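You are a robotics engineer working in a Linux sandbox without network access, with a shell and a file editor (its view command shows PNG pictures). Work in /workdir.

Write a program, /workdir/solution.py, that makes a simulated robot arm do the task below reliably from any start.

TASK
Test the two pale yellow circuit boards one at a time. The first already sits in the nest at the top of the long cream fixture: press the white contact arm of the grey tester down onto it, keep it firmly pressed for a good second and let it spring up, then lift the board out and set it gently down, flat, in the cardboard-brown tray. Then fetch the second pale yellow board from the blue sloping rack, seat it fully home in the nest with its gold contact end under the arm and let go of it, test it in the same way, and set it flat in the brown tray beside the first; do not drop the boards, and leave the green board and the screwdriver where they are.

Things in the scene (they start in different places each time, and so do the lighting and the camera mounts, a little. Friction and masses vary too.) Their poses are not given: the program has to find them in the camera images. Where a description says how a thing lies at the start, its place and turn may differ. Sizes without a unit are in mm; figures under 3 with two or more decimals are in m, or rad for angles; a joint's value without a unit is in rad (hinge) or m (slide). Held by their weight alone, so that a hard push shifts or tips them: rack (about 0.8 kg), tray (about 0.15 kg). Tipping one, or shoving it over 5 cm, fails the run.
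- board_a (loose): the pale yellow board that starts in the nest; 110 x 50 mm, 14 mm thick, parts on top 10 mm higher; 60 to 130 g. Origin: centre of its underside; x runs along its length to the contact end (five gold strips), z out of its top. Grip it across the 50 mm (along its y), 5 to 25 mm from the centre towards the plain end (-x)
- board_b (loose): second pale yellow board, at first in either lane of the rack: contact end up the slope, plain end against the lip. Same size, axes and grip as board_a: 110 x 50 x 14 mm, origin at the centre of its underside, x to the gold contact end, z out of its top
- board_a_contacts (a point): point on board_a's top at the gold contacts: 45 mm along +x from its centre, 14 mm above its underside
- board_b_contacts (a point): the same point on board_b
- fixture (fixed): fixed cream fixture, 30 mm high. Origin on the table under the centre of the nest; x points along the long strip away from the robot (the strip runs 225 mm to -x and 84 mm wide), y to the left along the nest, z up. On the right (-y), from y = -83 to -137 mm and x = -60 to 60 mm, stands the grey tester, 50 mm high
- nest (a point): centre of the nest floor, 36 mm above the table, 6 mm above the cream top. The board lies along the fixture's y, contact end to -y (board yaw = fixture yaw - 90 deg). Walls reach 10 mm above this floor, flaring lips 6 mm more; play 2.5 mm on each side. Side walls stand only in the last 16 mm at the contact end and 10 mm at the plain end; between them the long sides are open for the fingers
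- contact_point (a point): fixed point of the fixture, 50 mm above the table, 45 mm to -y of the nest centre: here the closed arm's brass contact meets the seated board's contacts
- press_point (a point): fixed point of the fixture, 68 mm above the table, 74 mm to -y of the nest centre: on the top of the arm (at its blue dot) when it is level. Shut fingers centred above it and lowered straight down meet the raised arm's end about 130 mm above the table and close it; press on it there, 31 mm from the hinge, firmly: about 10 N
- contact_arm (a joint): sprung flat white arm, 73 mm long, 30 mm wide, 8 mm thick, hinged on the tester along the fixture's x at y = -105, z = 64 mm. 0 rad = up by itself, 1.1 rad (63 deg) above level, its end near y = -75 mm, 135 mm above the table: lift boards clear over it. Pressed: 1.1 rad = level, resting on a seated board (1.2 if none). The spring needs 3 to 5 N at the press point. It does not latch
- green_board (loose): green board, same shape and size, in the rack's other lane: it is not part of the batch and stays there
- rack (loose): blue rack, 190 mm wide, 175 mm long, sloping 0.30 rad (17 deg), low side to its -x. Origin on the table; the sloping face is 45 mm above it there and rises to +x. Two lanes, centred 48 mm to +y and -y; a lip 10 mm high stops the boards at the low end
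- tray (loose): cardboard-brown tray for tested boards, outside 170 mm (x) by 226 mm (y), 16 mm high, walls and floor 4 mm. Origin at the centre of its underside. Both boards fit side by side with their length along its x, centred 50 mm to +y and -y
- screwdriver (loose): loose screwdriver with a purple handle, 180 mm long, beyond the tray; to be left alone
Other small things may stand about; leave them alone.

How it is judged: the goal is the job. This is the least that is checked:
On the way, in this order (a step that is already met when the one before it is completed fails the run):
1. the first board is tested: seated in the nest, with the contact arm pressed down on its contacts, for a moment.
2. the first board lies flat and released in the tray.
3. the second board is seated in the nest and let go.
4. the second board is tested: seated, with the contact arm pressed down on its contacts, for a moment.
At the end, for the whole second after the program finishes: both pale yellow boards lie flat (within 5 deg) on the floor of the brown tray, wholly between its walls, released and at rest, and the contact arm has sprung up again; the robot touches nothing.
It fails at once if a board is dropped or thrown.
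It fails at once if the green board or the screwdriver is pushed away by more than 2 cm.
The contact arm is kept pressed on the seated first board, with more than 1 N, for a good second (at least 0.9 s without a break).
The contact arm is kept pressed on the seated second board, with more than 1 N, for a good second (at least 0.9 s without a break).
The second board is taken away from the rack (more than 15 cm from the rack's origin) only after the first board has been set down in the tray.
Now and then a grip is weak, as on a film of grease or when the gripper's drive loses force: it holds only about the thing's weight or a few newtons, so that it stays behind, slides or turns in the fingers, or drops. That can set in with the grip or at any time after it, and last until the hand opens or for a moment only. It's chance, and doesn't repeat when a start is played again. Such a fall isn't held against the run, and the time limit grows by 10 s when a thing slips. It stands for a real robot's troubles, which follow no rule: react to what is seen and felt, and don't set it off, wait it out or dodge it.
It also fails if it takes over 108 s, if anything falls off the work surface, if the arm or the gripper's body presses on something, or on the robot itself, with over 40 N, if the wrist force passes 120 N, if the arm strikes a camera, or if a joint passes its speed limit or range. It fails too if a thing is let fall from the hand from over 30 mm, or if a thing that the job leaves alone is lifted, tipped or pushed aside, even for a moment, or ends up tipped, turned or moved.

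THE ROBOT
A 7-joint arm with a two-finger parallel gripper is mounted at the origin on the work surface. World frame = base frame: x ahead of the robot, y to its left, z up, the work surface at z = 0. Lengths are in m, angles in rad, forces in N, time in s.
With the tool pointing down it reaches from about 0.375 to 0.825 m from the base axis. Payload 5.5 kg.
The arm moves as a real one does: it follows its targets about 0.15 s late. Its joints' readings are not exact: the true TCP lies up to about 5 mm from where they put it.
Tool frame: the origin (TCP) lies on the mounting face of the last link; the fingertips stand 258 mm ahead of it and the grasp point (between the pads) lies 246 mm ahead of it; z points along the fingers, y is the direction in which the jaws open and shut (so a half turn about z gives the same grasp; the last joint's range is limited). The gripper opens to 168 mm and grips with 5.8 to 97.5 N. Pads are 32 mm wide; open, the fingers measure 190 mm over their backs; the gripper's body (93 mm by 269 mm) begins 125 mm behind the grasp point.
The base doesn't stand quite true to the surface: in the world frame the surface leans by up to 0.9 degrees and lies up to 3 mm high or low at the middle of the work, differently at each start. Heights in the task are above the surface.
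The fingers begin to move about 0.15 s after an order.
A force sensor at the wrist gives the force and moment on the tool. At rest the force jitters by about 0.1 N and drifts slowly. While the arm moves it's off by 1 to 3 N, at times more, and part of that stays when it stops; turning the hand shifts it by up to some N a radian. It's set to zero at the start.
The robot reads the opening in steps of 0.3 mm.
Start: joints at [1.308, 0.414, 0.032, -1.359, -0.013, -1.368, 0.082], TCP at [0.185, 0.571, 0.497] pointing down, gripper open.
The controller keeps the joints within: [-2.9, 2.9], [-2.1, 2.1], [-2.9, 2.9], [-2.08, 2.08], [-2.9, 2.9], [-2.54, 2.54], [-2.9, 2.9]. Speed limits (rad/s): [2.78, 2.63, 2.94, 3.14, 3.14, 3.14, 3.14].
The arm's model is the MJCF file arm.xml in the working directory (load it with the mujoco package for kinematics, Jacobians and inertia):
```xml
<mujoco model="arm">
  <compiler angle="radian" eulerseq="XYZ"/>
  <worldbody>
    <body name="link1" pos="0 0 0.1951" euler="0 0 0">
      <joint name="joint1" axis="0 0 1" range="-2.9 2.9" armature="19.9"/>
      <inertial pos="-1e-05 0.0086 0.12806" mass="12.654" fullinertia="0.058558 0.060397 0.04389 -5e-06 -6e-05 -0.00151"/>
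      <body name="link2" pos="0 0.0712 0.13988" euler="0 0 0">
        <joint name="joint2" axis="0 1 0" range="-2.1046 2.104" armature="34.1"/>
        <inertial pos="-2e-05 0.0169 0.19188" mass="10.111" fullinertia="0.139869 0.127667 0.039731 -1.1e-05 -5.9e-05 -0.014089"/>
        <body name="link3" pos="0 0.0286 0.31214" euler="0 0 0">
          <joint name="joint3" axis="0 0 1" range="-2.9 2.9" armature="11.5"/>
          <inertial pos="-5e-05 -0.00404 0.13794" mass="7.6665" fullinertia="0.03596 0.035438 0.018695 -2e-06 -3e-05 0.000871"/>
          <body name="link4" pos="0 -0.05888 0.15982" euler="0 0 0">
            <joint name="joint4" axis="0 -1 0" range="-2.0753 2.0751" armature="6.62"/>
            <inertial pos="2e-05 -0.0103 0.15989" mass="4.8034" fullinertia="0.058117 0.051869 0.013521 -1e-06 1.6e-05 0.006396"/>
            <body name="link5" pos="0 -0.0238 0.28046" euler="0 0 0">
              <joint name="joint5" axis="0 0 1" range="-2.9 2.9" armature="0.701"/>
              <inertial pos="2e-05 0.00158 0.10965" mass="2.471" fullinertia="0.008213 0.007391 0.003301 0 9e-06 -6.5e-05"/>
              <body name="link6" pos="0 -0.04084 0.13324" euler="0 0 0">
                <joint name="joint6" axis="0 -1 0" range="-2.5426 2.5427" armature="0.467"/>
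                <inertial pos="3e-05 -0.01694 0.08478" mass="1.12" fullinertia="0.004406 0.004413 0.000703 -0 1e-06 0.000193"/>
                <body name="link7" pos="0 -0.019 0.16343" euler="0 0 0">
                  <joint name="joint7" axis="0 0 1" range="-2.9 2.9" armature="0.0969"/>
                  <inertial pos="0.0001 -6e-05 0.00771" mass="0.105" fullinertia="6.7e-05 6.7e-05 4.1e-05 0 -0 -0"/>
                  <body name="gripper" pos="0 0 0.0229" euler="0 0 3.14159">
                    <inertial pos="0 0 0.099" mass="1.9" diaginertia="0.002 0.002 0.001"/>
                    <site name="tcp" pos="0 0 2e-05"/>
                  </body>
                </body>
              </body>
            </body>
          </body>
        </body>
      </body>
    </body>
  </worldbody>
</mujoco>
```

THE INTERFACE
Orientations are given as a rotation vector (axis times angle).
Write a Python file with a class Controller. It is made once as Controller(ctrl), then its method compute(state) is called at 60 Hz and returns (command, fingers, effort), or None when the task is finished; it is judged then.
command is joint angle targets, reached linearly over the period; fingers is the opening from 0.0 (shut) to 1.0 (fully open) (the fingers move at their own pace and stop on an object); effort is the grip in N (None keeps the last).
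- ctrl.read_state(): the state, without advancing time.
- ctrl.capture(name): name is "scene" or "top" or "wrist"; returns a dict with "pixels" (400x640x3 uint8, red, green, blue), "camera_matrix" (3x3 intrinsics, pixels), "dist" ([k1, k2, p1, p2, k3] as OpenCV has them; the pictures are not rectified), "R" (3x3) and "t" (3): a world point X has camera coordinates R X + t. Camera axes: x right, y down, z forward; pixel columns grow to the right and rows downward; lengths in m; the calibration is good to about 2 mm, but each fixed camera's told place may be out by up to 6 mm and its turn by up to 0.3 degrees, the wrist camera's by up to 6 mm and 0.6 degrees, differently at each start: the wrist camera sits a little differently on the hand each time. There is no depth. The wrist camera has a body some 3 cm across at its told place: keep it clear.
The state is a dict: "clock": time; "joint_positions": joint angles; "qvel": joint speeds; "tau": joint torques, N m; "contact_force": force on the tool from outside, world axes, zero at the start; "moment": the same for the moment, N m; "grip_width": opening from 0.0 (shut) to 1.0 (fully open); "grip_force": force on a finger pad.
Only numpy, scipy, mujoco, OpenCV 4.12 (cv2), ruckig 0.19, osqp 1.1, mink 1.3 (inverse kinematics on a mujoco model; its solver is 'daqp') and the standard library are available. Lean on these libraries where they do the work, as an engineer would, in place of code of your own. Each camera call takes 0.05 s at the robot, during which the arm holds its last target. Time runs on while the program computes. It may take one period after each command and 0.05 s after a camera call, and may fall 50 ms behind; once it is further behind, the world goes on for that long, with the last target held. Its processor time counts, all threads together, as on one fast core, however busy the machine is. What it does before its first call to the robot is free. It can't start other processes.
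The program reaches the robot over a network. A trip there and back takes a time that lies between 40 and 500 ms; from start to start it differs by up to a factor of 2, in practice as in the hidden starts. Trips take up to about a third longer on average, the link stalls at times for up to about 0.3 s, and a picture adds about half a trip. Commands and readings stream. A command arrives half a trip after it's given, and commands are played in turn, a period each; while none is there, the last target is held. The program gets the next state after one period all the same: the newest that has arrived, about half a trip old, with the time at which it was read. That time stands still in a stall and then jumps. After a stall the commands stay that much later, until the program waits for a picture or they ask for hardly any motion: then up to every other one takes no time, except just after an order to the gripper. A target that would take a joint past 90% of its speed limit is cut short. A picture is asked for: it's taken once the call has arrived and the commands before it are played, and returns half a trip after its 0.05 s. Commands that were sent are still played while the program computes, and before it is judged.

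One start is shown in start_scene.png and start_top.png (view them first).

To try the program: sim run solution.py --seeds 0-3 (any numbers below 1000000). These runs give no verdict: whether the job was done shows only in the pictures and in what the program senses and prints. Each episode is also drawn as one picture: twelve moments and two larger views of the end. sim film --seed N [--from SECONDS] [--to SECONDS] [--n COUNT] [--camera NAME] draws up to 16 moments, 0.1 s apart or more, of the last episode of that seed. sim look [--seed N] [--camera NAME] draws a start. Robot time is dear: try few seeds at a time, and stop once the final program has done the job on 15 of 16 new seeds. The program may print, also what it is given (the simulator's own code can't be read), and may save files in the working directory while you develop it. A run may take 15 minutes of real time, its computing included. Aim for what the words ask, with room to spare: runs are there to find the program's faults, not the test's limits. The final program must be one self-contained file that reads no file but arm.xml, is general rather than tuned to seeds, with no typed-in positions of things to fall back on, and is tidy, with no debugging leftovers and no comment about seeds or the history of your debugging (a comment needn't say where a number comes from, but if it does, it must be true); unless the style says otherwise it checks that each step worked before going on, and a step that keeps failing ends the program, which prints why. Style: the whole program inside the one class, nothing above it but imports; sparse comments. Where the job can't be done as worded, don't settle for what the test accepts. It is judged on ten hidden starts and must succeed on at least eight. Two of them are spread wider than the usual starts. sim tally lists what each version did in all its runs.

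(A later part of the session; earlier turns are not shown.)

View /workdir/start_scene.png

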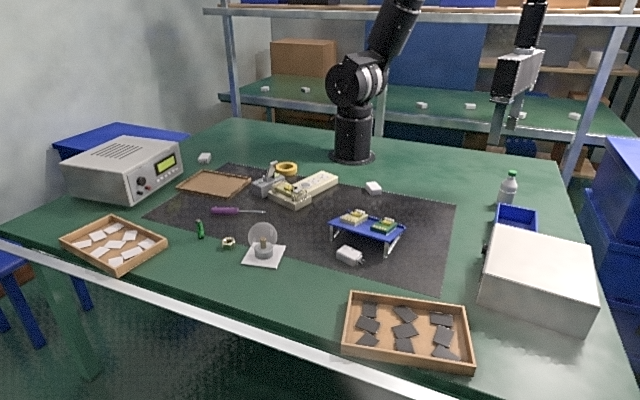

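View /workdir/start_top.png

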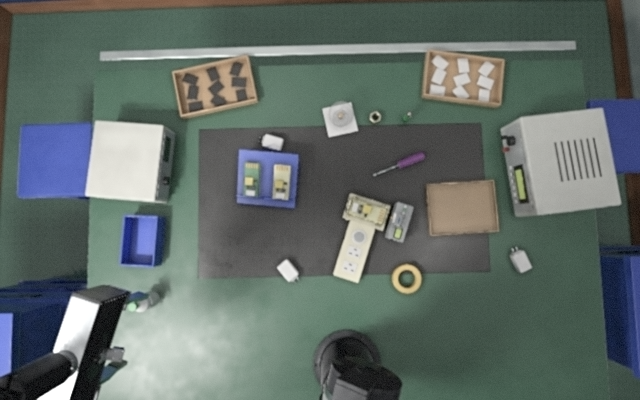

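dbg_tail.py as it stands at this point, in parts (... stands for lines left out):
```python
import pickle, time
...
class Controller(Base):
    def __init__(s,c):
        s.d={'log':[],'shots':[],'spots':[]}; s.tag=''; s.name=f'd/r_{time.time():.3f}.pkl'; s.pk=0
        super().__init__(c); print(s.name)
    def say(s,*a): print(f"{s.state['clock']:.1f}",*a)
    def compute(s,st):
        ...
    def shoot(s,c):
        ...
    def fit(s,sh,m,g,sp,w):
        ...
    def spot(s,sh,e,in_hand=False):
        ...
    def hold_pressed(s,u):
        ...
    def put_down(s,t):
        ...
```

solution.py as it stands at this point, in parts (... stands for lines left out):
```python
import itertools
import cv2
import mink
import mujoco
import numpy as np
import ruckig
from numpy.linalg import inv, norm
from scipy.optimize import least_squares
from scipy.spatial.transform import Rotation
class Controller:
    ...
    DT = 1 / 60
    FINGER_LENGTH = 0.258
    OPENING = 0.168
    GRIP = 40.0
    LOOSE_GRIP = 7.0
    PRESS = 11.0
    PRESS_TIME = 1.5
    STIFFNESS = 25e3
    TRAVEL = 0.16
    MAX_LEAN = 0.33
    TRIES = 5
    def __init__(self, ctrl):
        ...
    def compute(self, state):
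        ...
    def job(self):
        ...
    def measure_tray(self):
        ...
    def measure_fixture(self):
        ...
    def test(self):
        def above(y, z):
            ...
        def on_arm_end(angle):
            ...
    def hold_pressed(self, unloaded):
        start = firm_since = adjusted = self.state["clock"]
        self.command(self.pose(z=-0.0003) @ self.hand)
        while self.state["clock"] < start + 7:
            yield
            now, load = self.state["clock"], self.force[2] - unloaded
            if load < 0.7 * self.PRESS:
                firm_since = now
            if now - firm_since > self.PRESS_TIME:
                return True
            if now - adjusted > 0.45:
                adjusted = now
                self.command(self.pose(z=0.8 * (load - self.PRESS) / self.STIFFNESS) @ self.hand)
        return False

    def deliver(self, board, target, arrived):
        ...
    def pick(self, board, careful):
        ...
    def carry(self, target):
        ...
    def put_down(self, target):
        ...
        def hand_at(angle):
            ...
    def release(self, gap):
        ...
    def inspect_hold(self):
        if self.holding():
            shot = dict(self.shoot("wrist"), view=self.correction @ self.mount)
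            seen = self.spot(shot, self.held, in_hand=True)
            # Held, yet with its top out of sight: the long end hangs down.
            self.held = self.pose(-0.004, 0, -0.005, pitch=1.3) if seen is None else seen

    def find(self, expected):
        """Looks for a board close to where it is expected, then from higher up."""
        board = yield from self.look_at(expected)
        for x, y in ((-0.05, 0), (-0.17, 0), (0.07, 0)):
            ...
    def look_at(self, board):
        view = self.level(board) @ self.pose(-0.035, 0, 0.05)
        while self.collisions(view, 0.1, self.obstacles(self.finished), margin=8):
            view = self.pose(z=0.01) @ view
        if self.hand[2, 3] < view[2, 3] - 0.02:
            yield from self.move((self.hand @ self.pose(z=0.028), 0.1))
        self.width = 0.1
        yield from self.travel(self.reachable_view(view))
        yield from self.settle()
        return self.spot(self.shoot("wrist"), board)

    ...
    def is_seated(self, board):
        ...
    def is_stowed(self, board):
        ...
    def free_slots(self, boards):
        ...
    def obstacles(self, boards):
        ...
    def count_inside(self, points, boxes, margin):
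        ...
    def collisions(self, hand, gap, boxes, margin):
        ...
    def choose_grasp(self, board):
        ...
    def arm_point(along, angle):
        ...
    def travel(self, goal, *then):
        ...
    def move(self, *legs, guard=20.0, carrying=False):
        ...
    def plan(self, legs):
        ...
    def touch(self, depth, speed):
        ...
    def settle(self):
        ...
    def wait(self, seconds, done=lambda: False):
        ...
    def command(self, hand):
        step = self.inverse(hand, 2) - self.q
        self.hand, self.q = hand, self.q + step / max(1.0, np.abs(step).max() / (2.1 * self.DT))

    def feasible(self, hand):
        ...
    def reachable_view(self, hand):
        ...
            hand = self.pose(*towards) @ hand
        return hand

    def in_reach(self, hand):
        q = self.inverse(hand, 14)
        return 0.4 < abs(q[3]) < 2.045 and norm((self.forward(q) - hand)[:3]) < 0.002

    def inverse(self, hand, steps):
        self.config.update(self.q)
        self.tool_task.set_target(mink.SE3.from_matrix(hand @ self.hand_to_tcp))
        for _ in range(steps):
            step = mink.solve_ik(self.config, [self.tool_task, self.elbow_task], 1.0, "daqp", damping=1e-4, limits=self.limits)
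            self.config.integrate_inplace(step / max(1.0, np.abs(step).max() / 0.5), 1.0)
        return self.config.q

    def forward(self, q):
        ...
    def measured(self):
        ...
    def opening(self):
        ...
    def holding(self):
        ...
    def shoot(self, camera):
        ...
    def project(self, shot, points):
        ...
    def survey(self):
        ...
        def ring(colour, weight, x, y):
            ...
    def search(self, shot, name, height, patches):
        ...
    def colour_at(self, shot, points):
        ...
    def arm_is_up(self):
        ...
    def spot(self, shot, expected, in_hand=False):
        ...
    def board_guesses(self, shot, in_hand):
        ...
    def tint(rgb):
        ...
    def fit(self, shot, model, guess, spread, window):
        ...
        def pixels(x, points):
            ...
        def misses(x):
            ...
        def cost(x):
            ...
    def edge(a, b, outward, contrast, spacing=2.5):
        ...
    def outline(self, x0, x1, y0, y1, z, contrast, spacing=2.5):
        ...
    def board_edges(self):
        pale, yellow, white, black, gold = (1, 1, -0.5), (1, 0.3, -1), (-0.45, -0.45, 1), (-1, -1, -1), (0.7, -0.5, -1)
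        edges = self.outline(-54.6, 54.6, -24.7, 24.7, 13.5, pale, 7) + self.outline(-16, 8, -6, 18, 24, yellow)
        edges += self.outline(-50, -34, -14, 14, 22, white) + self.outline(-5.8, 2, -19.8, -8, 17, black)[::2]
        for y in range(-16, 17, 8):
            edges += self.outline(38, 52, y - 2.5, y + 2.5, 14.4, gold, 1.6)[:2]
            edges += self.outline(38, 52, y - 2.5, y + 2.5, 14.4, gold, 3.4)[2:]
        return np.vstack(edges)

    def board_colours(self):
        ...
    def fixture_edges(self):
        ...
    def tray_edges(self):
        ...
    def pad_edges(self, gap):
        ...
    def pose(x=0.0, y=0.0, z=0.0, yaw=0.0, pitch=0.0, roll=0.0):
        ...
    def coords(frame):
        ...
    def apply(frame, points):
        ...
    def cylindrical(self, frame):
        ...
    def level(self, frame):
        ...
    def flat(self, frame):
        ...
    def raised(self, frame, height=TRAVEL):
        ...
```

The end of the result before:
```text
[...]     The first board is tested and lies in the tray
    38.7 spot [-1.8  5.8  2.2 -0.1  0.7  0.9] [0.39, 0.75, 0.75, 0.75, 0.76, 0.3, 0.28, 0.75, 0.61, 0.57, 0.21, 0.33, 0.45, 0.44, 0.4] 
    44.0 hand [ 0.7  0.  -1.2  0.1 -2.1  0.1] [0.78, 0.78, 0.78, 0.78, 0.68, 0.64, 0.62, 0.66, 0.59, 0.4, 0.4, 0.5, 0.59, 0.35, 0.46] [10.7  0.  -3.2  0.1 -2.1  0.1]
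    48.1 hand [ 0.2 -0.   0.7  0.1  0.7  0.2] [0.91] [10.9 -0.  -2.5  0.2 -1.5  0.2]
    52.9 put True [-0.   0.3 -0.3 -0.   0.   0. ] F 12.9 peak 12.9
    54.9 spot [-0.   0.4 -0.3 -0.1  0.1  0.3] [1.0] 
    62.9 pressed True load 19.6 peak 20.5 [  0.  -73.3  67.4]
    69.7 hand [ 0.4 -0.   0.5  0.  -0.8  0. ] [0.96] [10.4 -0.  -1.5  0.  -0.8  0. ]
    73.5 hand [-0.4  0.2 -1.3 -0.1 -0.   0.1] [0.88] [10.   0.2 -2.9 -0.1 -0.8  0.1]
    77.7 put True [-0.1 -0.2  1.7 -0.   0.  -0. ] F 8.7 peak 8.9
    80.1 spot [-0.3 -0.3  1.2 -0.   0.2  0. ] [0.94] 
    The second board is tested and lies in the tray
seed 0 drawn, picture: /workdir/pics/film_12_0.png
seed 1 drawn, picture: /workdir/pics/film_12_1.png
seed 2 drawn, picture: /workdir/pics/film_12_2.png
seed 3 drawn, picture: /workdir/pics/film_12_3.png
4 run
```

```bash
cd /workdir; ls d; sed -i "s/s.name=f'd\/r_{time.time():.3f}.pkl'/s.name='d\/r_%d.pkl'%(abs(c.read_state()['qvel'][0])*1e9)/" dbg_tail.py
cat > o2.py <<'E'
import pickle,glob,sys,time
exec(open('solution.py').read())
class Fake:
    def read_state(s): return {'clock':0,'joint_positions':np.array([1.308, 0.414, 0.032, -1.359, -0.013, -1.368, 0.082])}
C=Controller(Fake());P=C.pose
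np.set_printoptions(precision=2,suppress=True,linewidth=200)
U=np.array([1000]*3+[57.3]*3)
def load(fn):
    d=pickle.load(open(fn,'rb'))
    for k,v in d['k'].items(): setattr(C,k,v)
    return d
def log(d,a,b,n=5,F=None):
    F=inv(C.fixture) if F is None else F
    for i,(tag,st,h) in enumerate(d['log']):
        if a<st['clock']<b and i%n==0: print(tag,round(st['clock'],2),(F@h)[:3,3]*1e3,(F@C.forward(st['joint_positions']))[:3,3]*1e3,F[:3,:3]@st['contact_force'],round(st['grip_width']*168,1),round(st['grip_force'],1))
def draw(sh,B,k=2):
    im=cv2.resize(sh['pixels'][...,::-1],None,fx=k,fy=k,interpolation=cv2.INTER_CUBIC)
    if B is not None:
        for p in C.project(sh,C.apply(B,C.board_model[:,:3])): cv2.circle(im,tuple((p*k+(k-1)/2).round().astype(int).tolist()),1,(0,0,255),-1)
    return im
E
python - <<'E'
from o2 import *
d=load('d/r_1799218606.266.pkl')
log(d,60.3,63.5,8);log(d,69.5,73.5)
sp=d['spots']
cv2.imwrite('m.jpg',np.hstack([draw(sp[i][0],sp[i][3],3)[100:1000,700:1250] for i in (4,5)]))
E
```

View /workdir/m.jpg

```text
r_1799218606.266.pkl
s0_1799215253.200.pkl
s0_1799215253.367.pkl
s1_1799215776.578.pkl
s1_1799215778.002.pkl
s2_1799217878.875.pkl
s2_1799217879.621.pkl
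 60.39 [  0.08 -82.78 144.27] [ -0.38 -82.64 144.78] [-2.92  1.4   0.06] 0.6 0.0
 60.52 [  0.07 -82.79 143.52] [  0.25 -83.06 144.82] [-3.08  1.52  0.11] 0.6 0.0
 60.66 [  0.04 -82.81 137.87] [  0.02 -83.09 144.54] [-3.43  1.44  0.05] 0.6 0.0
 60.79 [  0.01 -82.37 132.49] [  0.35 -83.21 143.5 ] [-3.03  1.02  0.5 ] 0.6 0.0
 60.92 [  0.03 -77.01 129.45] [  0.11 -83.18 138.34] [-3.38  1.42  0.56] 0.6 0.0
 61.05 [  0.01 -71.2  126.45] [ -0.83 -82.91 132.78] [-3.35  0.81 -0.47] 0.6 0.0
 61.19 [  0.02 -65.24 122.27] [ -0.87 -78.57 128.94] [-3.33  0.92  0.43] 0.6 0.1
 61.32 [  0.01 -60.45 118.49] [ -0.77 -72.44 125.89] [-3.91  1.42  0.27] 0.6 0.4
 61.46 [  0.01 -55.03 113.02] [ -0.34 -65.91 122.08] [-3.56  0.53  0.14] 0.6 0.3
 61.58 [  0.01 -51.16 108.41] [  0.21 -60.7  118.97] [-3.33  0.72  0.57] 0.6 0.3
 61.73 [  0.01 -46.89 102.27] [  0.37 -55.49 114.38] [-3.67  2.49  2.18] 0.6 1.0
 61.86 [  0.01 -43.88  96.71] [  0.33 -50.82 109.  ] [-4.31  7.03  6.55] 0.6 3.0
 61.99 [  0.   -41.06  90.62] [  0.25 -46.23 102.89] [-3.98  5.57  4.04] 0.6 2.2
 62.12 [  0.07 -43.42  87.66] [  0.31 -43.01  97.  ] [-4.09  4.49  3.17] 0.6 1.7
 62.24 [  0.17 -48.89  84.47] [  0.2  -41.03  91.73] [-2.53  4.14  1.81] 0.6 1.2
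 62.39 [  0.22 -54.38  81.27] [  0.49 -41.3   87.68] [-3.82  3.64  1.88] 0.6 1.1
 62.52 [  0.21 -59.88  78.08] [  0.65 -45.33  84.66] [-2.97  4.04  2.11] 0.6 1.0
 62.66 [  0.16 -65.4   74.89] [ -0.39 -52.11  81.17] [-3.25  2.58  1.22] 0.6 0.7
 62.79 [  0.05 -70.86  71.74] [ -1.46 -58.42  77.48] [-2.83  2.71  1.52] 0.6 0.8
 62.92 [ -0.  -73.   70.5] [ -1.25 -64.18  74.53] [-3.12  3.38  2.1 ] 0.6 0.9
 63.06 [ -0.  -73.   70.2] [ -0.48 -69.66  71.93] [-2.77  3.35  2.61] 0.6 1.1
 63.18 [ -0.   -73.    69.85] [ -0.46 -72.54  70.31] [-3.26  3.25  2.24] 0.6 1.2
 63.33 [ -0.01 -73.    69.45] [ -0.36 -72.84  70.11] [-4.4   3.23  2.2 ] 0.6 1.1
 63.46 [ -0.01 -73.01  69.05] [ -0.05 -72.91  70.12] [-5.06  1.69  2.22] 0.6 1.1
 69.52 [-0.27  9.74 66.41] [-0.75 11.27 88.18] [-4.1   1.81 -1.24] 72.1 0.0
 69.6 [-0.26  9.73 61.29] [-0.04 11.21 81.64] [-3.55  1.59  0.35] 72.1 0.0
 69.67 [-0.26  9.72 59.46] [ 0.62 11.09 76.96] [-3.31  1.13  0.53] 72.1 0.0
 69.77 [-0.26  9.72 59.34] [ 0.74 11.07 69.34] [-2.59  1.18  0.18] 72.1 0.0
 69.85 [-0.26  9.72 59.34] [-0.11 11.09 63.65] [-3.    1.98 -1.32] 72.1 0.0
 69.92 [-0.26  9.72 59.34] [-0.54 10.9  60.67] [-3.33  1.25 -0.91] 72.1 0.0
 70.02 [-0.26  9.72 59.34] [-0.32 10.46 59.53] [-3.36  1.43 -0.15] 72.1 0.0
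 70.1 [-0.26  9.72 58.91] [-0.   10.19 59.5 ] [-3.34  1.26 -0.09] 72.1 0.0
 70.18 [-0.25  9.71 56.79] [ 0.12 10.05 59.51] [-3.15  1.58  0.02] 72.1 0.0
 70.27 [-0.25  9.71 54.29] [ 0.16  9.98 59.47] [-3.17  1.47  0.1 ] 72.1 0.0
 70.35 [-0.24  9.7  51.79] [ 0.27  9.91 59.1 ] [-3.11  1.63  0.54] 72.1 0.0
 70.43 [-0.23  9.69 49.29] [ 0.38  9.92 57.67] [-3.19  1.33  0.46] 72.1 0.0
 70.52 [-0.23  9.68 46.79] [ 0.11  9.92 55.24] [-3.33  1.52  0.31] 72.1 0.0
 70.6 [-0.22  9.68 44.29] [-0.12  9.91 52.51] [-3.31  1.09 -0.16] 72.1 0.0
 70.68 [-0.22  9.67 41.79] [-0.26  9.93 49.75] [-3.33  0.86  0.31] 72.1 0.0
 70.77 [-0.21  9.66 39.29] [-0.31  9.95 47.18] [-2.89  1.54 -0.02] 72.1 0.0
 70.85 [-0.21  9.66 37.53] [-0.25  9.95 44.74] [-2.72  1.23  0.47] 72.1 0.0
 70.93 [-0.21  9.66 37.34] [-0.2   9.9  42.34] [-3.37  1.34  0.21] 72.1 0.0
 71.01 [-0.21  9.66 37.34] [-0.22  9.91 40.13] [-3.28  1.13 -0.13] 72.1 0.0
 71.1 [-0.21  9.66 37.34] [-0.47  9.91 38.  ] [-3.44  1.48 -0.25] 72.1 0.0
 71.18 [-0.21  9.66 37.34] [-0.49  9.91 37.24] [-3.14  1.44 -0.17] 72.1 0.0
 71.27 [-0.21  9.66 37.34] [-0.32  9.89 37.16] [-3.1   1.54 -0.05] 72.1 0.0
 71.35 [-0.21  9.66 37.34] [-0.19  9.83 37.21] [-3.11  1.38  0.16] 72.1 0.0
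 71.43 [-0.21  9.66 37.34] [-0.3   9.58 37.21] [-3.47  1.5  -0.1 ] 71.8 0.0
 71.52 [-0.21  9.66 37.34] [-0.28  9.51 37.25] [-3.22  1.54  0.  ] 60.0 0.0
 71.6 [-0.21  9.66 37.34] [-0.31  9.53 37.22] [-3.24  1.52  0.25] 49.9 40.0
 71.68 [-0.21  9.66 37.34] [-0.28  9.5  37.23] [-3.22  1.45  0.27] 49.9 40.0
 71.77 [-0.21  9.66 37.37] [-0.29  9.5  37.24] [-3.11  1.58  0.23] 49.9 40.0
 71.84 [-0.21  9.61 38.53] [-0.29  9.51 37.24] [-3.15  1.57  0.22] 49.9 40.0
 71.93 [-0.22  9.46 42.07] [-0.28  9.54 37.24] [-3.09  1.53  0.22] 49.9 40.0
 72.02 [-0.23  9.28 46.24] [-0.27  9.55 37.25] [-3.12  1.51  0.36] 49.9 40.0
 72.09 [-0.24  9.1  50.41] [-0.26  9.5  37.24] [-3.13  1.53  0.  ] 49.9 40.0
 72.18 [-0.25  8.92 54.57] [-1.43  9.56 38.3 ] [ 2.56  0.91 -4.11] 49.9 40.0
 72.27 [-0.26  8.77 58.13] [-1.48  9.36 42.1 ] [ 1.52  1.38 -1.89] 49.9 40.0
 72.35 [-0.26  8.72 59.31] [-1.52  9.11 47.48] [-3.01  0.9  -0.35] 49.9 40.0
 72.43 [-0.26  8.72 59.34] [-1.34  8.86 52.58] [-2.76  1.44  0.41] 49.9 40.0
 72.52 [-0.26  8.72 59.34] [-0.53  8.63 56.79] [-2.97  1.65 -0.3 ] 49.9 40.0
 72.6 [-0.26  8.72 59.34] [-0.05  8.54 58.98] [-3.09  1.51 -0.67] 49.9 40.0
 72.9 [-0.26  8.73 59.44] [-0.36  8.57 59.48] [-3.27  1.38 -0.98] 49.9 40.0
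 72.98 [-0.25  8.94 61.12] [-0.3   8.56 59.57] [-3.09  1.13 -0.87] 49.9 40.0
 73.07 [-0.2   9.66 66.96] [-0.26  8.55 59.58] [-3.1   1.32 -0.8 ] 49.9 40.0
 73.15 [-0.11 11.11 78.73] [-0.49  8.57 59.67] [-3.23  1.21 -0.91] 49.9 40.0
 73.23 [ 0.   13.13 95.13] [-1.2   8.65 60.56] [-3.33  1.47 -1.73] 49.9 40.0
 73.31 [  0.13  15.41 113.58] [-2.03  8.75 64.27] [-3.75  1.7  -2.82] 49.9 40.0
 73.4 [  0.24  17.61 131.48] [-2.42  8.88 75.09] [-2.37  0.17 -2.19] 49.9 40.0
 73.48 [  0.33  19.42 146.23] [-1.7   9.88 90.53] [-3.29  0.49 -0.77] 49.9 40.0
```

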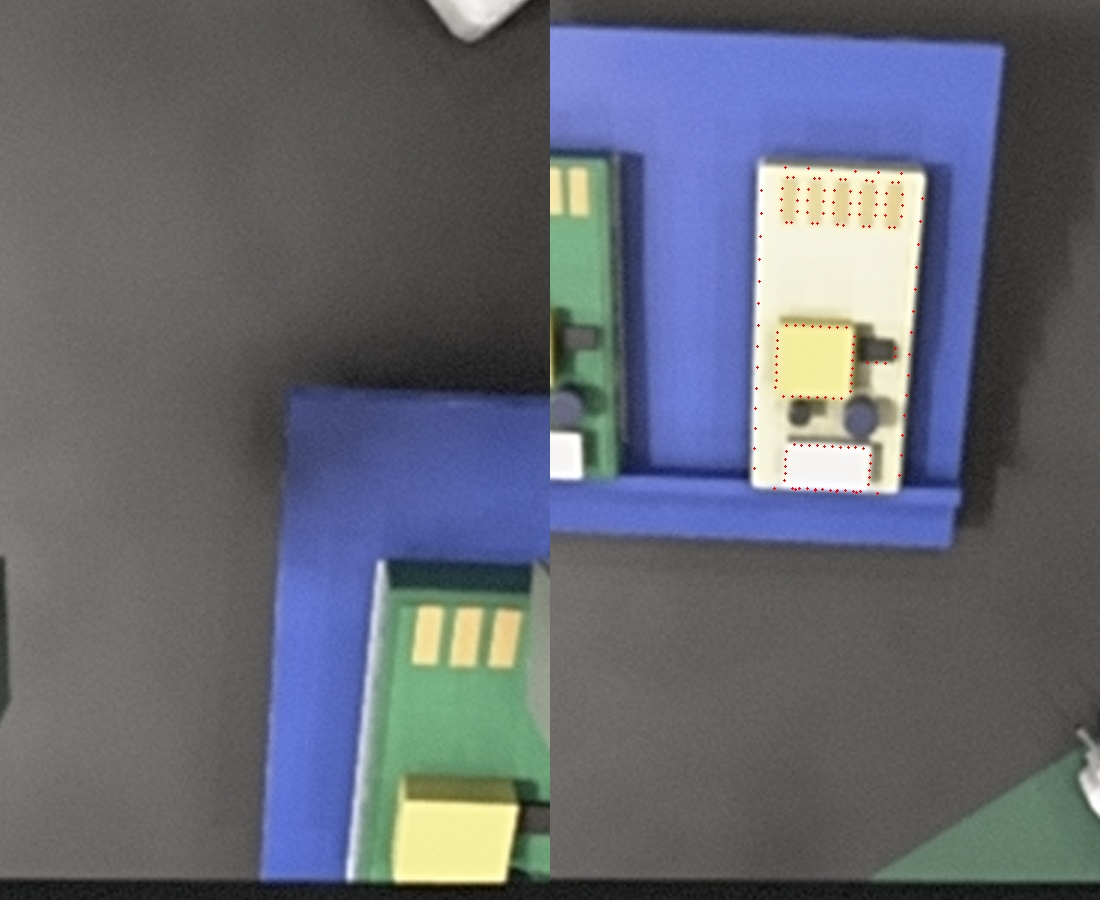

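```bash
cd /workdir; python - <<'E'
from o2 import *
d=load('d/r_1799218606.266.pkl')
log(d,64,68.5,8);log(d,73.4,76,4)
sp=d['spots']
cv2.imwrite('m.jpg',np.hstack([draw(sp[i][0],sp[i][3],3)[300:1000,750:1200] for i in (-3,-2)]))
E
```

```text
 64.12 [ -0.02 -73.01  67.05] [  1.21 -73.17  68.6 ] [-5.48  1.98  2.51] 0.6 1.2
 64.26 [ -0.03 -73.01  66.65] [  1.33 -73.19  68.23] [-5.1   2.18  2.48] 0.6 1.2
 64.39 [ -0.03 -73.02  66.25] [  1.22 -73.15  67.61] [-2.64  2.73  2.44] 0.6 1.2
 64.52 [ -0.03 -73.02  65.85] [  1.15 -73.1   67.15] [-1.05  2.53  2.25] 0.6 1.2
 64.66 [ -0.03 -73.02  65.45] [  0.87 -73.08  66.6 ] [-0.65  1.18  2.29] 0.6 1.2
hold 64.79 [ -0.03 -73.02  66.21] [  0.83 -73.16  66.49] [-0.74  5.56 10.06] 0.6 4.9
hold 64.92 [ -0.03 -73.02  66.21] [  0.82 -73.18  66.44] [-1.7   6.35 13.92] 0.6 6.8
hold 65.06 [ -0.03 -73.02  66.21] [  0.83 -73.17  66.43] [-1.79  6.23 13.98] 0.6 6.9
hold 65.19 [ -0.03 -73.02  66.29] [  0.84 -73.17  66.44] [-1.79  6.41 13.74] 0.6 6.9
hold 65.33 [ -0.03 -73.02  66.29] [  0.84 -73.16  66.42] [-1.89  6.18 13.84] 0.6 6.9
hold 65.44 [ -0.03 -73.02  66.29] [  0.9  -73.12  66.46] [-1.94  6.24 13.85] 0.6 6.9
hold 65.59 [ -0.03 -73.02  66.29] [  0.89 -73.14  66.46] [-1.83  6.28 13.86] 0.6 6.9
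hold 65.72 [ -0.03 -73.02  66.37] [  0.87 -73.16  66.44] [-1.82  6.26 13.91] 0.6 6.9
hold 65.86 [ -0.03 -73.02  66.37] [  0.84 -73.19  66.43] [-1.86  6.3  13.94] 0.6 6.9
hold 65.99 [ -0.03 -73.02  66.37] [  0.83 -73.13  66.41] [-1.84  6.28 14.01] 0.6 6.9
hold 66.12 [ -0.03 -73.02  66.45] [  0.87 -73.09  66.42] [-1.79  6.26 13.96] 0.6 6.9
 66.26 [ -0.03 -73.02  66.48] [  0.84 -73.13  66.42] [-1.86  6.13 13.95] 0.6 6.9
 66.39 [ -0.   -73.    69.92] [  0.88 -73.16  66.44] [-1.92  6.14 13.9 ] 0.6 6.9
 66.53 [  0.08 -72.95  82.87] [  0.86 -73.13  66.44] [-1.87  6.35 14.  ] 0.6 6.9
 66.66 [  0.18 -72.89  98.85] [ -0.26 -73.02  66.94] [-0.31  0.3   0.34] 0.6 1.0
 66.78 [  0.29 -72.83 114.85] [ -3.41 -72.44  75.06] [-3.57  0.88 -0.4 ] 0.6 0.6
 66.92 [  0.39 -72.77 130.85] [ -0.51 -73.15  96.54] [-3.53  0.28  0.3 ] 0.6 0.3
 67.06 [  0.49 -72.7  146.75] [  0.61 -73.45 114.67] [-3.06  0.42 -0.21] 0.6 0.2
 67.19 [  0.57 -72.66 158.14] [  0.46 -72.99 130.51] [-3.48  1.74 -0.27] 0.6 0.0
 67.33 [  0.58 -72.65 160.28] [  0.61 -72.96 145.94] [-2.99  0.65 -0.29] 0.6 0.0
 67.46 [  0.58 -72.65 160.28] [  1.41 -72.96 157.29] [-3.35  1.32  0.4 ] 0.6 0.0
 67.59 [  0.58 -72.65 160.28] [  0.9  -72.69 160.04] [-3.25  1.45 -0.15] 0.6 0.0
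 67.93 [  0.58 -72.65 160.28] [  0.53 -72.61 160.26] [-3.    1.43 -0.11] 0.6 0.0
 68.07 [  0.58 -72.65 160.28] [  0.57 -72.59 160.36] [-3.37  1.15 -0.13] 0.6 0.0
 68.2 [  0.74 -69.98 160.27] [  0.51 -72.4  161.31] [-2.69  1.93 -0.27] 15.7 0.0
 68.33 [  1.44 -55.42 160.21] [  1.   -73.6  162.79] [-2.96  0.69  0.19] 44.0 0.0
 68.46 [  1.81 -30.34 160.11] [  0.84 -72.25 161.27] [-3.73 -0.09 -1.02] 67.9 0.0
 73.42 [  0.26  18.02 134.77] [-2.3   9.02 77.85] [-2.64  0.99 -1.23] 49.9 40.0
 73.48 [  0.33  19.42 146.23] [-1.7   9.88 90.53] [-3.29  0.49 -0.77] 49.9 40.0
 73.55 [  0.24  19.94 154.1 ] [ -0.88  11.34 104.94] [-2.37  1.07 -0.62] 49.9 40.0
 73.61 [ -0.4   18.23 158.24] [ -0.18  12.86 117.96] [-2.86  1.71 -0.54] 49.9 40.0
 73.68 [ -2.01  13.06 159.76] [  0.68  14.67 133.66] [-3.72  1.42  0.02] 49.9 40.0
 73.75 [ -5.     3.68 160.02] [  1.35  16.03 145.3 ] [-3.44  0.14  0.7 ] 49.9 40.0
 73.81 [ -9.58  -9.77 160.1 ] [  1.62  16.41 152.77] [-2.69  1.67  0.72] 49.9 40.0
 73.88 [-16.03 -27.12 160.21] [  0.81  16.01 158.  ] [-2.67  2.12  0.81] 49.9 40.0
 73.95 [-24.69 -48.11 160.35] [ -1.06  12.84 159.63] [-3.32  3.79 -0.68] 49.9 40.0
 74.02 [-35.6  -71.73 160.51] [ -2.7    4.77 160.92] [-1.22  3.38 -0.06] 49.9 40.0
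 74.08 [-48.45 -96.45 160.69] [ -6.19  -6.15 161.51] [-2.07  3.55 -0.6 ] 49.9 40.0
 74.15 [ -62.71 -120.89  160.88] [-14.27 -24.77 161.57] [-0.85  2.88 -2.08] 49.9 40.0
 74.22 [ -78.06 -144.43  161.07] [-24.06 -44.91 161.6 ] [-2.1   2.44 -1.29] 49.9 40.0
 74.28 [ -94.43 -167.03  161.26] [-34.8  -68.02 161.76] [-0.88  3.03 -1.66] 49.9 40.0
 74.34 [-111.77 -188.62  161.46] [-45.56 -89.46 161.98] [-2.35  1.33 -1.7 ] 49.9 40.0
 74.42 [-130.02 -209.18  161.65] [ -61.2  -117.1   162.34] [-1.99  0.58 -1.63] 49.9 40.0
 74.48 [-149.12 -228.66  161.85] [ -76.38 -140.91  162.59] [-4.81 -0.51 -1.55] 49.9 40.0
 74.55 [-169.01 -247.03  162.05] [ -92.57 -163.71  162.83] [-3.28  0.02 -1.44] 49.9 40.0
 74.62 [-189.55 -264.2   162.25] [-109.71 -185.38  163.03] [-1.66  0.96 -0.9 ] 49.9 40.0
 74.68 [-209.9  -279.6   162.44] [-127.74 -206.03  163.23] [-2.89  1.05 -0.32] 49.9 40.0
 74.74 [-228.83 -292.63  162.61] [-144.22 -223.21  163.4 ] [-2.79 -0.84 -1.55] 49.9 40.0
 74.82 [-245.13 -302.92  162.76] [-166.26 -243.99  163.59] [-2.04  0.96 -2.37] 49.9 40.0
 74.88 [-258.29 -310.63  162.87] [-183.83 -259.07  163.8 ] [-1.93 -0.18 -1.08] 49.9 40.0
 74.95 [-268.17 -316.09  162.96] [-206.29 -276.52  164.06] [-3.38 -1.05 -1.31] 49.9 40.0
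 75.02 [-274.66 -319.53  163.01] [-225.01 -289.64  164.26] [-2.81 -1.54  0.06] 49.9 40.0
 75.08 [-277.99 -321.25  163.04] [-241.43 -300.27  164.48] [-2.41 -0.96 -0.2 ] 49.9 40.0
 75.14 [-279.14 -321.84  163.05] [-253.42 -307.53  164.65] [-3.63 -1.55 -1.26] 49.9 40.0
 75.22 [-279.27 -321.91  163.05] [-265.18 -314.21  164.79] [-2.54 -1.86 -0.68] 49.9 40.0
 75.28 [-279.27 -321.91  163.05] [-272.12 -317.99  164.88] [-3.32 -1.26 -0.37] 49.9 40.0
 75.33 [-279.27 -321.91  163.05] [-275.27 -319.65  164.89] [-2.86 -1.02 -0.78] 49.9 40.0
 75.41 [-279.27 -321.91  163.05] [-277.37 -321.03  164.73] [-2.39 -0.9  -0.75] 49.9 40.0
 75.47 [-279.27 -321.91  163.05] [-277.64 -321.31  164.31] [-2.08 -0.61 -1.13] 49.9 40.0
 75.55 [-279.27 -321.91  163.05] [-277.79 -321.15  163.8 ] [-2.13 -0.52 -0.74] 49.9 40.0
 75.62 [-279.27 -321.91  163.05] [-277.9  -321.06  163.52] [-2.3  -0.37 -0.89] 49.9 40.0
 75.67 [-279.27 -321.91  163.05] [-278.18 -321.13  163.34] [-1.97 -0.49 -0.7 ] 49.9 40.0
 75.75 [-279.27 -321.91  163.05] [-278.44 -321.31  163.25] [-2.08 -0.52 -0.8 ] 49.9 40.0
```

View /workdir/m.jpg

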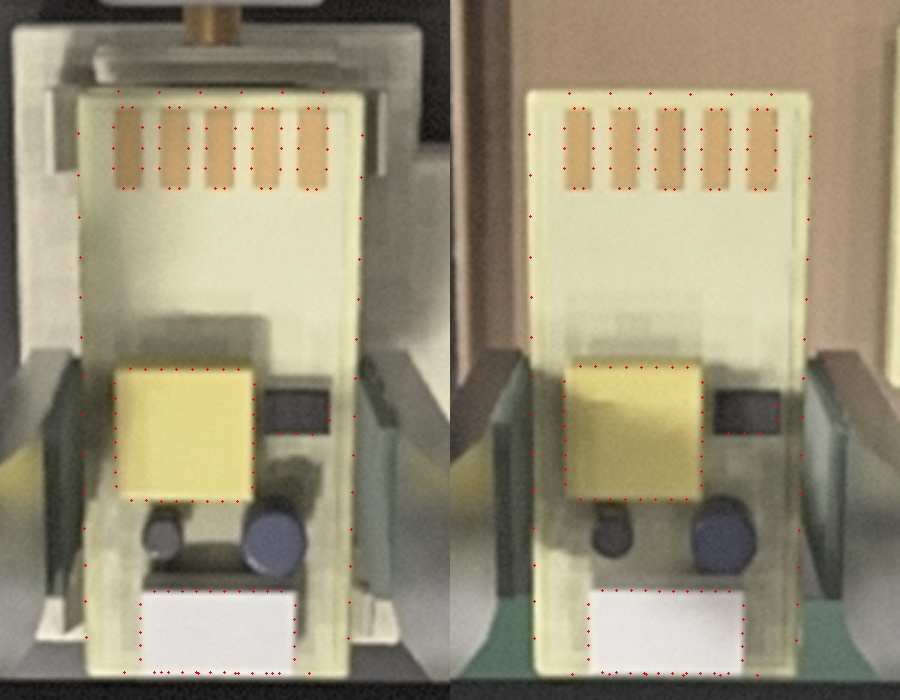

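```bash
cd /workdir; python - <<'E'
s=open('solution.py').read()
def R(a,b):
    global s
    assert s.count(a)==1,a
    s=s.replace(a,b)
R("""13.5, pale, 7) + self.outline(-16, 8, -6, 18, 24, yellow)
""","""13.5, pale, 7)
        # The block's +x edge is left out: it blends into the side face that the camera sees there.
        block = self.outline(-16, 8, -6, 18, 24, yellow)
        edges += block[:1] + block[2:]
""")
R("        self.command(self.pose(z=-0.0003) @ self.hand)\n","")
R("""            self.held = self.pose(-0.004, 0, -0.005, pitch=1.3) if seen is None else seen
""","""                self.held = self.pose(-0.004, 0, -0.005, pitch=1.3)
                return
            before, now = (self.project(shot, self.apply(board, self.board_model[:, :3])) for board in (self.held, seen))
            if norm(now - before, axis=1).mean() > 1:
                self.held = seen
""")
R("            # Held, yet","            if seen is None:\n                # Held, yet")
R("q = self.inverse(hand, 14)","turn, _, _, yaw, _, _ = self.cylindrical(hand)\n        q = self.inverse(hand, np.array([turn, 0.5, 0, -1.5, 0, -1.1, np.clip(turn - yaw, -2.8, 2.8)]), 10)")
R("def inverse(self, hand, steps):\n        self.config.update(self.q)","def inverse(self, hand, q, steps):\n        self.config.update(q)")
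R("self.inverse(hand, 2)","self.inverse(hand, self.q, 2)")
R("view = self.level(board) @ self.pose(-0.035, 0, 0.05)","view = self.feasible(self.pose(*self.coords(board)[:5]) @ self.pose(-0.035, 0, 0.05))")
open('solution.py','w').write(s)
E
python - <<'E'
from o2 import *
d=pickle.load(open(sorted(glob.glob('d/s0_*'))[0],'rb'))
ims=[]
for k in('top','scene'):
    sh=d[k];sh['view']=np.vstack([np.c_[sh['R'],sh['t']],(0,0,0,1)])
top,sc=d['top'],d['scene']
im=cv2.resize(sc['pixels'][...,::-1],None,fx=3,fy=3,interpolation=cv2.INTER_CUBIC)
for px in((524,219),(606,212),(511,121),(161,130),(158,206)):
    c=inv(top['view']);r=c[:3,:3]@np.r_[cv2.undistortPoints(np.array([[px]],float),top['camera_matrix'],np.array(top['dist']))[0,0],1]
    for z,col in((.10,(0,0,255)),(.125,(0,255,0)),(.15,(255,0,0))):
        p=c[:3,3]+r*(z-c[2,3])/r[2];print(p)
        cv2.circle(im,tuple((C.project(sc,p)*3+1).astype(int).tolist()),3,col,-1)
cv2.imwrite('m.jpg',im[300:1000])
E
cat solution.py dbg_tail.py > dbg.py; sim run dbg.py --seeds 4-9 | grep -v ' fit '
```

View /workdir/m.jpg

```text
[ 0.48 -0.6   0.1 ]
[ 0.48 -0.58  0.12]
[ 0.48 -0.57  0.15]
[ 0.51 -0.87  0.1 ]
[ 0.5  -0.85  0.12]
[ 0.5  -0.83  0.15]
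[ 0.8  -0.57  0.1 ]
[ 0.79 -0.56  0.12]
[ 0.78 -0.54  0.15]
[0.75 0.56 0.1 ]
[0.74 0.55 0.12]
[0.74 0.54 0.15]
[0.51 0.55 0.1 ]
[0.51 0.54 0.12]
[0.5  0.53 0.15]
seed 4: ran (82.03 s, 0.45 s of it while the program computed)
  peaks (forces smoothed over 0.04 s; joint_speed as a share of its limit): {'wrist_N': 25.1, 'joint_speed': 0.67}
  printed:
    d/r_675174.pkl
    8.7 spot [ 0.  -0.3 -1.6  0.3 -0.5 -1. ] [0.99] 
    16.2 pressed True load 16.0 peak 15.9 [  0.1 -73.5  68.1]
    23.1 hand [-0.1 -0.2 -3.   0.3 -0.2 -0. ] [0.95] [ 9.9 -0.2 -5.   0.3 -0.2 -0. ]
    26.5 hand [-0.2  0.2  0.4 -0.3  0.9  0.1] [0.99] [ 9.7 -0.1 -4.6  0.   0.7  0.1]
    30.8 put True [ 0.3 -0.   1.3  0.  -0.  -0. ] F 12.8 peak 12.9
    33.1 spot [ 0.1  0.2  1.9 -0.3  0.4  0.6] [1.0] 
    The first board is tested and lies in the tray
    38.1 spot [-1.8 -1.8  5.4 -1.6  0.4  0.1] [0.9] 
    43.0 hand [ 0.9 -0.1  0.2 -0.  -1.  -0.1] [0.93] [10.9 -0.1 -1.8 -0.  -1.  -0.1]
    46.7 hand [-0.6 -0.1 -1.2  0.2  1.2 -0. ] [0.89] [10.2 -0.2 -3.   0.2  0.2 -0.2]
    51.0 put True [-0.   0.1  0.9 -0.   0.   0. ] F 8.3 peak 8.2
    53.7 spot [-0.3 -0.4 -0.9  0.3 -0.3 -0.8] [1.0] 
    61.4 pressed True load 22.3 peak 22.0 [  0.1 -73.4  68.1]
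    68.2 hand [ 0.1 -0.3  0.2  0.2 -1.1 -0.1] [0.94] [10.1 -0.3 -1.8  0.2 -1.1 -0.1]
    71.6 hand [ 0.  -0.1  0.4  0.  -0.6  0.2] [0.98] [10.  -0.1 -1.6  0.  -0.6  0.2]
    76.2 put True [ 0.1 -0.   1.3  0.   0.  -0. ] F 17.3 peak 17.5
    78.6 spot [-0.1 -0.1  2.3 -0.1  0.9  0.8] [1.0] 
    The second board is tested and lies in the tray
seed 5: ran (79.13 s, 0.56 s of it while the program computed)
  peaks (forces smoothed over 0.04 s; joint_speed as a share of its limit): {'wrist_N': 17.22, 'joint_speed': 0.67}
  printed:
    d/r_1155785.pkl
    7.8 spot [ 0.2  0.1 -0.8  0.   0.9 -0.1] [1.0] 
    15.9 pressed True load 12.0 peak 12.2 [  1.  -73.4  67. ]
    22.4 hand [ 0.2 -0.  -0.7  0.2 -0.   0. ] [0.96] [10.2 -0.  -2.7  0.2 -0.   0. ]
    25.6 hand [ 0.   0.3 -1.5 -0.3 -0.3 -0. ] [0.97] [10.   0.3 -3.5 -0.3 -0.3 -0. ]
    29.7 put True [ 0.1 -0.1  2.1  0.  -0.  -0. ] F 16.6 peak 17.2
    31.9 spot [-0.  -0.   1.2 -0.2  0.2  1. ] [1.0] 
    The first board is tested and lies in the tray
    36.9 spot [ 3.7 -1.1  5.6 -1.8  0.   0.5] [0.99] 
    41.3 hand [ 0.3  0.1  0.2  0.  -2.3  0.1] [0.95] [10.3  0.1 -1.8  0.  -2.3  0.1]
    44.8 hand [-0.3 -0.   0.7  0.3  0.4  0.2] [0.83] [ 9.7 -0.  -1.3  0.3  0.4  0.2]
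    49.5 put True [ 0.   0.2 -0.4  0.   0.   0. ] F 10.4 peak 10.5
    51.5 spot [-0.3  0.  -0.2  0.2  0.8  0.3] [0.99] 
    60.0 pressed True load 11.3 peak 11.6 [  1.  -73.6  67. ]
    66.8 hand [-0.1  0.  -0.   0.2 -1.1  0.1] [0.97] [ 9.9  0.  -2.   0.2 -1.1  0.1]
    69.9 hand [-0.3  0.4 -1.1 -0.4 -1.8  0. ] [0.94] [ 9.7  0.4 -3.1 -0.4 -1.8  0. ]
    73.7 put True [ 0.2 -0.   2.9  0.  -0.  -0. ] F 6.1 peak 6.0
    76.0 spot [ 0.1 -0.3  2.1  0.2 -0.5  0.6] [1.0] 
    The second board is tested and lies in the tray
seed 6: ran (83.91 s, 0.41 s of it while the program computed)
  peaks (forces smoothed over 0.04 s; joint_speed as a share of its limit): {'wrist_N': 19.23, 'joint_speed': 0.67}
  printed:
    d/r_207176.pkl
    8.8 spot [-0.1 -0.3 -1.3  0.3 -0.4 -0.6] [1.0] 
    16.7 pressed True load 17.9 peak 17.8 [  0.1 -73.2  67.8]
    23.9 hand [-0.2 -0.2 -1.   0.2 -0.8 -0.1] [0.95] [ 9.8 -0.2 -3.   0.2 -0.8 -0.1]
    27.7 hand [-0.3  0.1 -0.7 -0.  -0.5  0.1] [0.97] [ 9.7  0.1 -2.7 -0.  -0.5  0.1]
    31.8 put True [-0.1 -0.1  2.7  0.   0.  -0. ] F 12.0 peak 12.0
    34.3 spot [-0.6 -0.2  1.8 -0.  -0.1  0.7] [1.0] 
    The first board is tested and lies in the tray
    39.3 spot [ 6.  -0.4  4.5 -1.4  1.5  0.6] [0.58, 0.9] 
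    43.9 hand [ 0.9 -0.1 -0.2  0.1 -2.4 -0.1] [0.94] [10.9 -0.1 -2.2  0.1 -2.4 -0.1]
    47.9 hand [-0.1 -0.2 -1.7  0.2  0.3 -0.2] [0.93] [ 9.9 -0.2 -3.7  0.2  0.3 -0.2]
    52.9 put True [-0.4  0.3 -0.1  0.   0.   0. ] F 8.0 peak 7.9
    54.9 spot [-0.1 -0.1 -1.1  0.3 -0.1 -0.9] [0.99] 
    62.7 pressed True load 14.1 peak 14.2 [  0.1 -73.2  67.9]
    69.7 hand [-0.2 -0.3 -0.2  0.2 -0.  -0. ] [0.92] [ 9.8 -0.3 -2.2  0.2 -0.  -0. ]
    73.5 hand [-0.2 -0.   0.2 -0.   0.   0.2] [0.97] [ 9.8 -0.  -1.8 -0.   0.   0.2]
    77.9 put True [ 0.2  0.1  1.5  0.  -0.  -0. ] F 15.2 peak 14.3
    80.3 spot [-0.2 -0.   2.  -0.   0.3  0.1] [1.0] 
    The second board is tested and lies in the tray
seed 7: ran (80.18 s, 0.33 s of it while the program computed)
  peaks (forces smoothed over 0.04 s; joint_speed as a share of its limit): {'wrist_N': 28.42, 'joint_speed': 0.67}
  printed:
    d/r_8936.pkl
    8.2 spot [ 0.   0.1 -1.  -0.1  0.9  0.2] [1.0] 
    16.1 pressed True load 28.1 peak 28.1 [  0.2 -73.5  67.3]
    22.6 hand [ 0.3  0.2 -0.9 -0.2 -0.5  0.1] [0.96] [10.3  0.2 -2.9 -0.2 -0.5  0.1]
    26.3 hand [-0.1  0.2 -1.7 -0.1 -0.   0.1] [0.89] [ 9.9  0.2 -3.7 -0.1 -0.   0.1]
    30.3 put True [ 0.  -0.4  2.1 -0.  -0.  -0. ] F 11.7 peak 12.4
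    32.5 spot [-0.2 -0.5  0.7 -0.1 -0.5  0.6] [0.99] 
    The first board is tested and lies in the tray
    37.5 spot [-2.8  0.1  6.1 -0.9 -0.8  1.1] [0.87] 
    42.1 hand [ 1.2  0.  -0.5 -0.  -0.5 -0.2] [0.86] [11.2  0.  -2.5 -0.  -0.5 -0.2]
    46.1 hand [ 0.5  0.1  1.4 -0.1 -0.1  0.1] [0.91] [11.7  0.2 -1.  -0.1 -0.6 -0.1]
    51.0 put True [-0.1  0.2 -1.8 -0.   0.   0. ] F 7.3 peak 7.4
    52.9 spot [-0.  -0.1 -0.6 -0.1  0.6  0.2] [0.96] 
    60.7 pressed True load 19.4 peak 19.6 [  0.2 -73.6  67.4]
    67.3 hand [ 0.5  0.2  0.2 -0.1 -1.7  0.2] [0.93] [10.5  0.2 -1.8 -0.1 -1.7  0.2]
    70.8 hand [-0.1  0.2 -0.7 -0.1 -0.9  0.1] [0.88] [ 9.9  0.2 -2.7 -0.1 -0.9  0.1]
    74.7 put True [ 0.1 -0.   2.4 -0.  -0.  -0. ] F 19.9 peak 19.8
    77.0 spot [-0.4 -0.2  1.4  0.  -0.2  0.7] [0.97] 
    The second board is tested and lies in the tray
seed 8: ran (82.38 s, 0.79 s of it while the program computed)
  peaks (forces smoothed over 0.04 s; joint_speed as a share of its limit): {'wrist_N': 19.84, 'joint_speed': 0.67}
  printed:
    d/r_11918.pkl
    8.9 spot [-0.1 -0.1 -1.5  0.2 -0.7 -0.8] [0.98] 
    16.9 pressed True load 18.6 peak 18.4 [  0.  -73.2  67.3]
    23.9 hand [-0.2  0.1 -1.4  0.2 -0.5 -0.2] [0.89] [ 9.8  0.1 -3.4  0.2 -0.5 -0.2]
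    27.8 hand [-0.2  0.2 -1.2  0.2 -0.7 -0.2] [0.92] [ 9.8  0.2 -3.2  0.2 -0.7 -0.2]
    31.6 put True [-0.3 -0.1  3.2 -0.   0.   0. ] F 12.1 peak 10.0
    34.0 spot [-0.5 -0.1  2.1  0.1 -0.4  0.6] [1.0] 
    The first board is tested and lies in the tray
    38.6 spot [ 3.1  3.7  1.5 -0.2  0.8 -0.4] [0.9] 
    43.0 hand [ 0.5  0.1 -0.5  0.1 -0.9 -0.1] [0.91] [ 11.3   0.1  -3.4   0.1 -11.2  -0.1]
    46.4 hand [-0.2  0.2 -1.   0.1 -0.1  0.1] [0.78, 0.78, 0.78, 0.78, 0.78, 0.78, 0.78, 0.55, 0.56, 0.78, 0.78] [ 10.7   0.2  -4.    0.1 -10.3   0. ]
    51.3 put True [ 0.2  0.1 -0.5 -0.  -0.   0. ] F 14.9 peak 14.8
    54.0 spot [ 0.7 -0.1 -1.5  0.1  0.8 -0.6] [0.97] 
    62.2 pressed True load 18.9 peak 19.0 [  0.  -73.3  67.2]
    69.3 hand [-0.2  0.1 -0.5  0.1 -1.1 -0.1] [0.88] [ 9.8  0.1 -2.5  0.1 -1.1 -0.1]
    72.5 hand [-0.2  0.1 -0.2  0.1 -1.3 -0.1] [0.89] [ 9.8  0.1 -2.2  0.1 -1.3 -0.1]
    76.7 put True [ 0.2  0.   2.1  0.  -0.  -0. ] F 12.6 peak 13.1
    79.0 spot [-0.2 -0.3  2.2  0.1  0.4 -0. ] [0.99] 
    The second board is tested and lies in the tray
seed 9: ran (80.13 s, 0.52 s of it while the program computed)
  peaks (forces smoothed over 0.04 s; joint_speed as a share of its limit): {'wrist_N': 20.1, 'joint_speed': 0.67}
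  printed:
    d/r_722261.pkl
    8.0 spot [-0.1  0.1 -0.7  0.1 -0.5 -0.2] [1.0] 
    16.0 pressed True load 16.9 peak 16.7 [  0.1 -73.1  67.1]
    22.8 hand [-0.3 -0.  -1.2  0.1 -1.2 -0.2] [0.95] [ 9.7 -0.  -3.2  0.1 -1.2 -0.2]
    26.1 hand [-0.2  0.2 -1.5 -0.1 -1.7  0.1] [0.98] [ 9.8  0.2 -3.5 -0.1 -1.7  0.1]
    30.2 put True [ 0.4 -0.   1.9  0.  -0.  -0. ] F 9.1 peak 9.3
    32.6 spot [ 0.6 -0.2  1.7  0.  -0.1  0.2] [0.93] 
    The first board is tested and lies in the tray
    37.6 spot [-7.4 -1.8  3.1 -0.3  0.9 -0.6] [0.54, 0.85] 
    41.9 hand [ 0.  -0.  -0.5  0.  -1.5 -0. ] [0.98] [10.  -0.  -2.5  0.  -1.5 -0. ]
    45.2 hand [-1.1 -0.1 -4.   0.1  3.2 -0.1] [0.92] [ 8.9 -0.1 -6.   0.1  3.2 -0.1]
    50.1 put True [ 0.2  0.2 -0.9 -0.  -0.   0. ] F 9.0 peak 9.0
    52.3 spot [ 0.6 -0.1 -0.9  0.   0.1 -0.8] [0.99] 
    60.6 pressed True load 19.7 peak 19.2 [  0.1 -73.1  67.1]
    67.4 hand [-0.2 -0.1 -0.2  0.2 -0.7  0. ] [0.96] [ 9.8 -0.1 -2.2  0.2 -0.7  0. ]
    70.7 hand [-0.3  0.1 -0.7 -0.2 -0.7  0.2] [0.94] [ 9.7  0.1 -2.7 -0.2 -0.7  0.2]
    74.8 put True [ 0.2 -0.2  2.   0.  -0.  -0. ] F 18.1 peak 18.2
    76.8 spot [ 0.1 -0.4  1.6 -0.1  0.6 -0.3] [0.99] 
    The second board is tested and lies in the tray
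seed 4 drawn, picture: /workdir/pics/film_18_4.png
seed 5 drawn, picture: /workdir/pics/film_18_5.png
seed 6 drawn, picture: /workdir/pics/film_18_6.png
seed 7 drawn, picture: /workdir/pics/film_18_7.png
seed 8 drawn, picture: /workdir/pics/film_18_8.png
seed 9 drawn, picture: /workdir/pics/film_18_9.png
6 run
```

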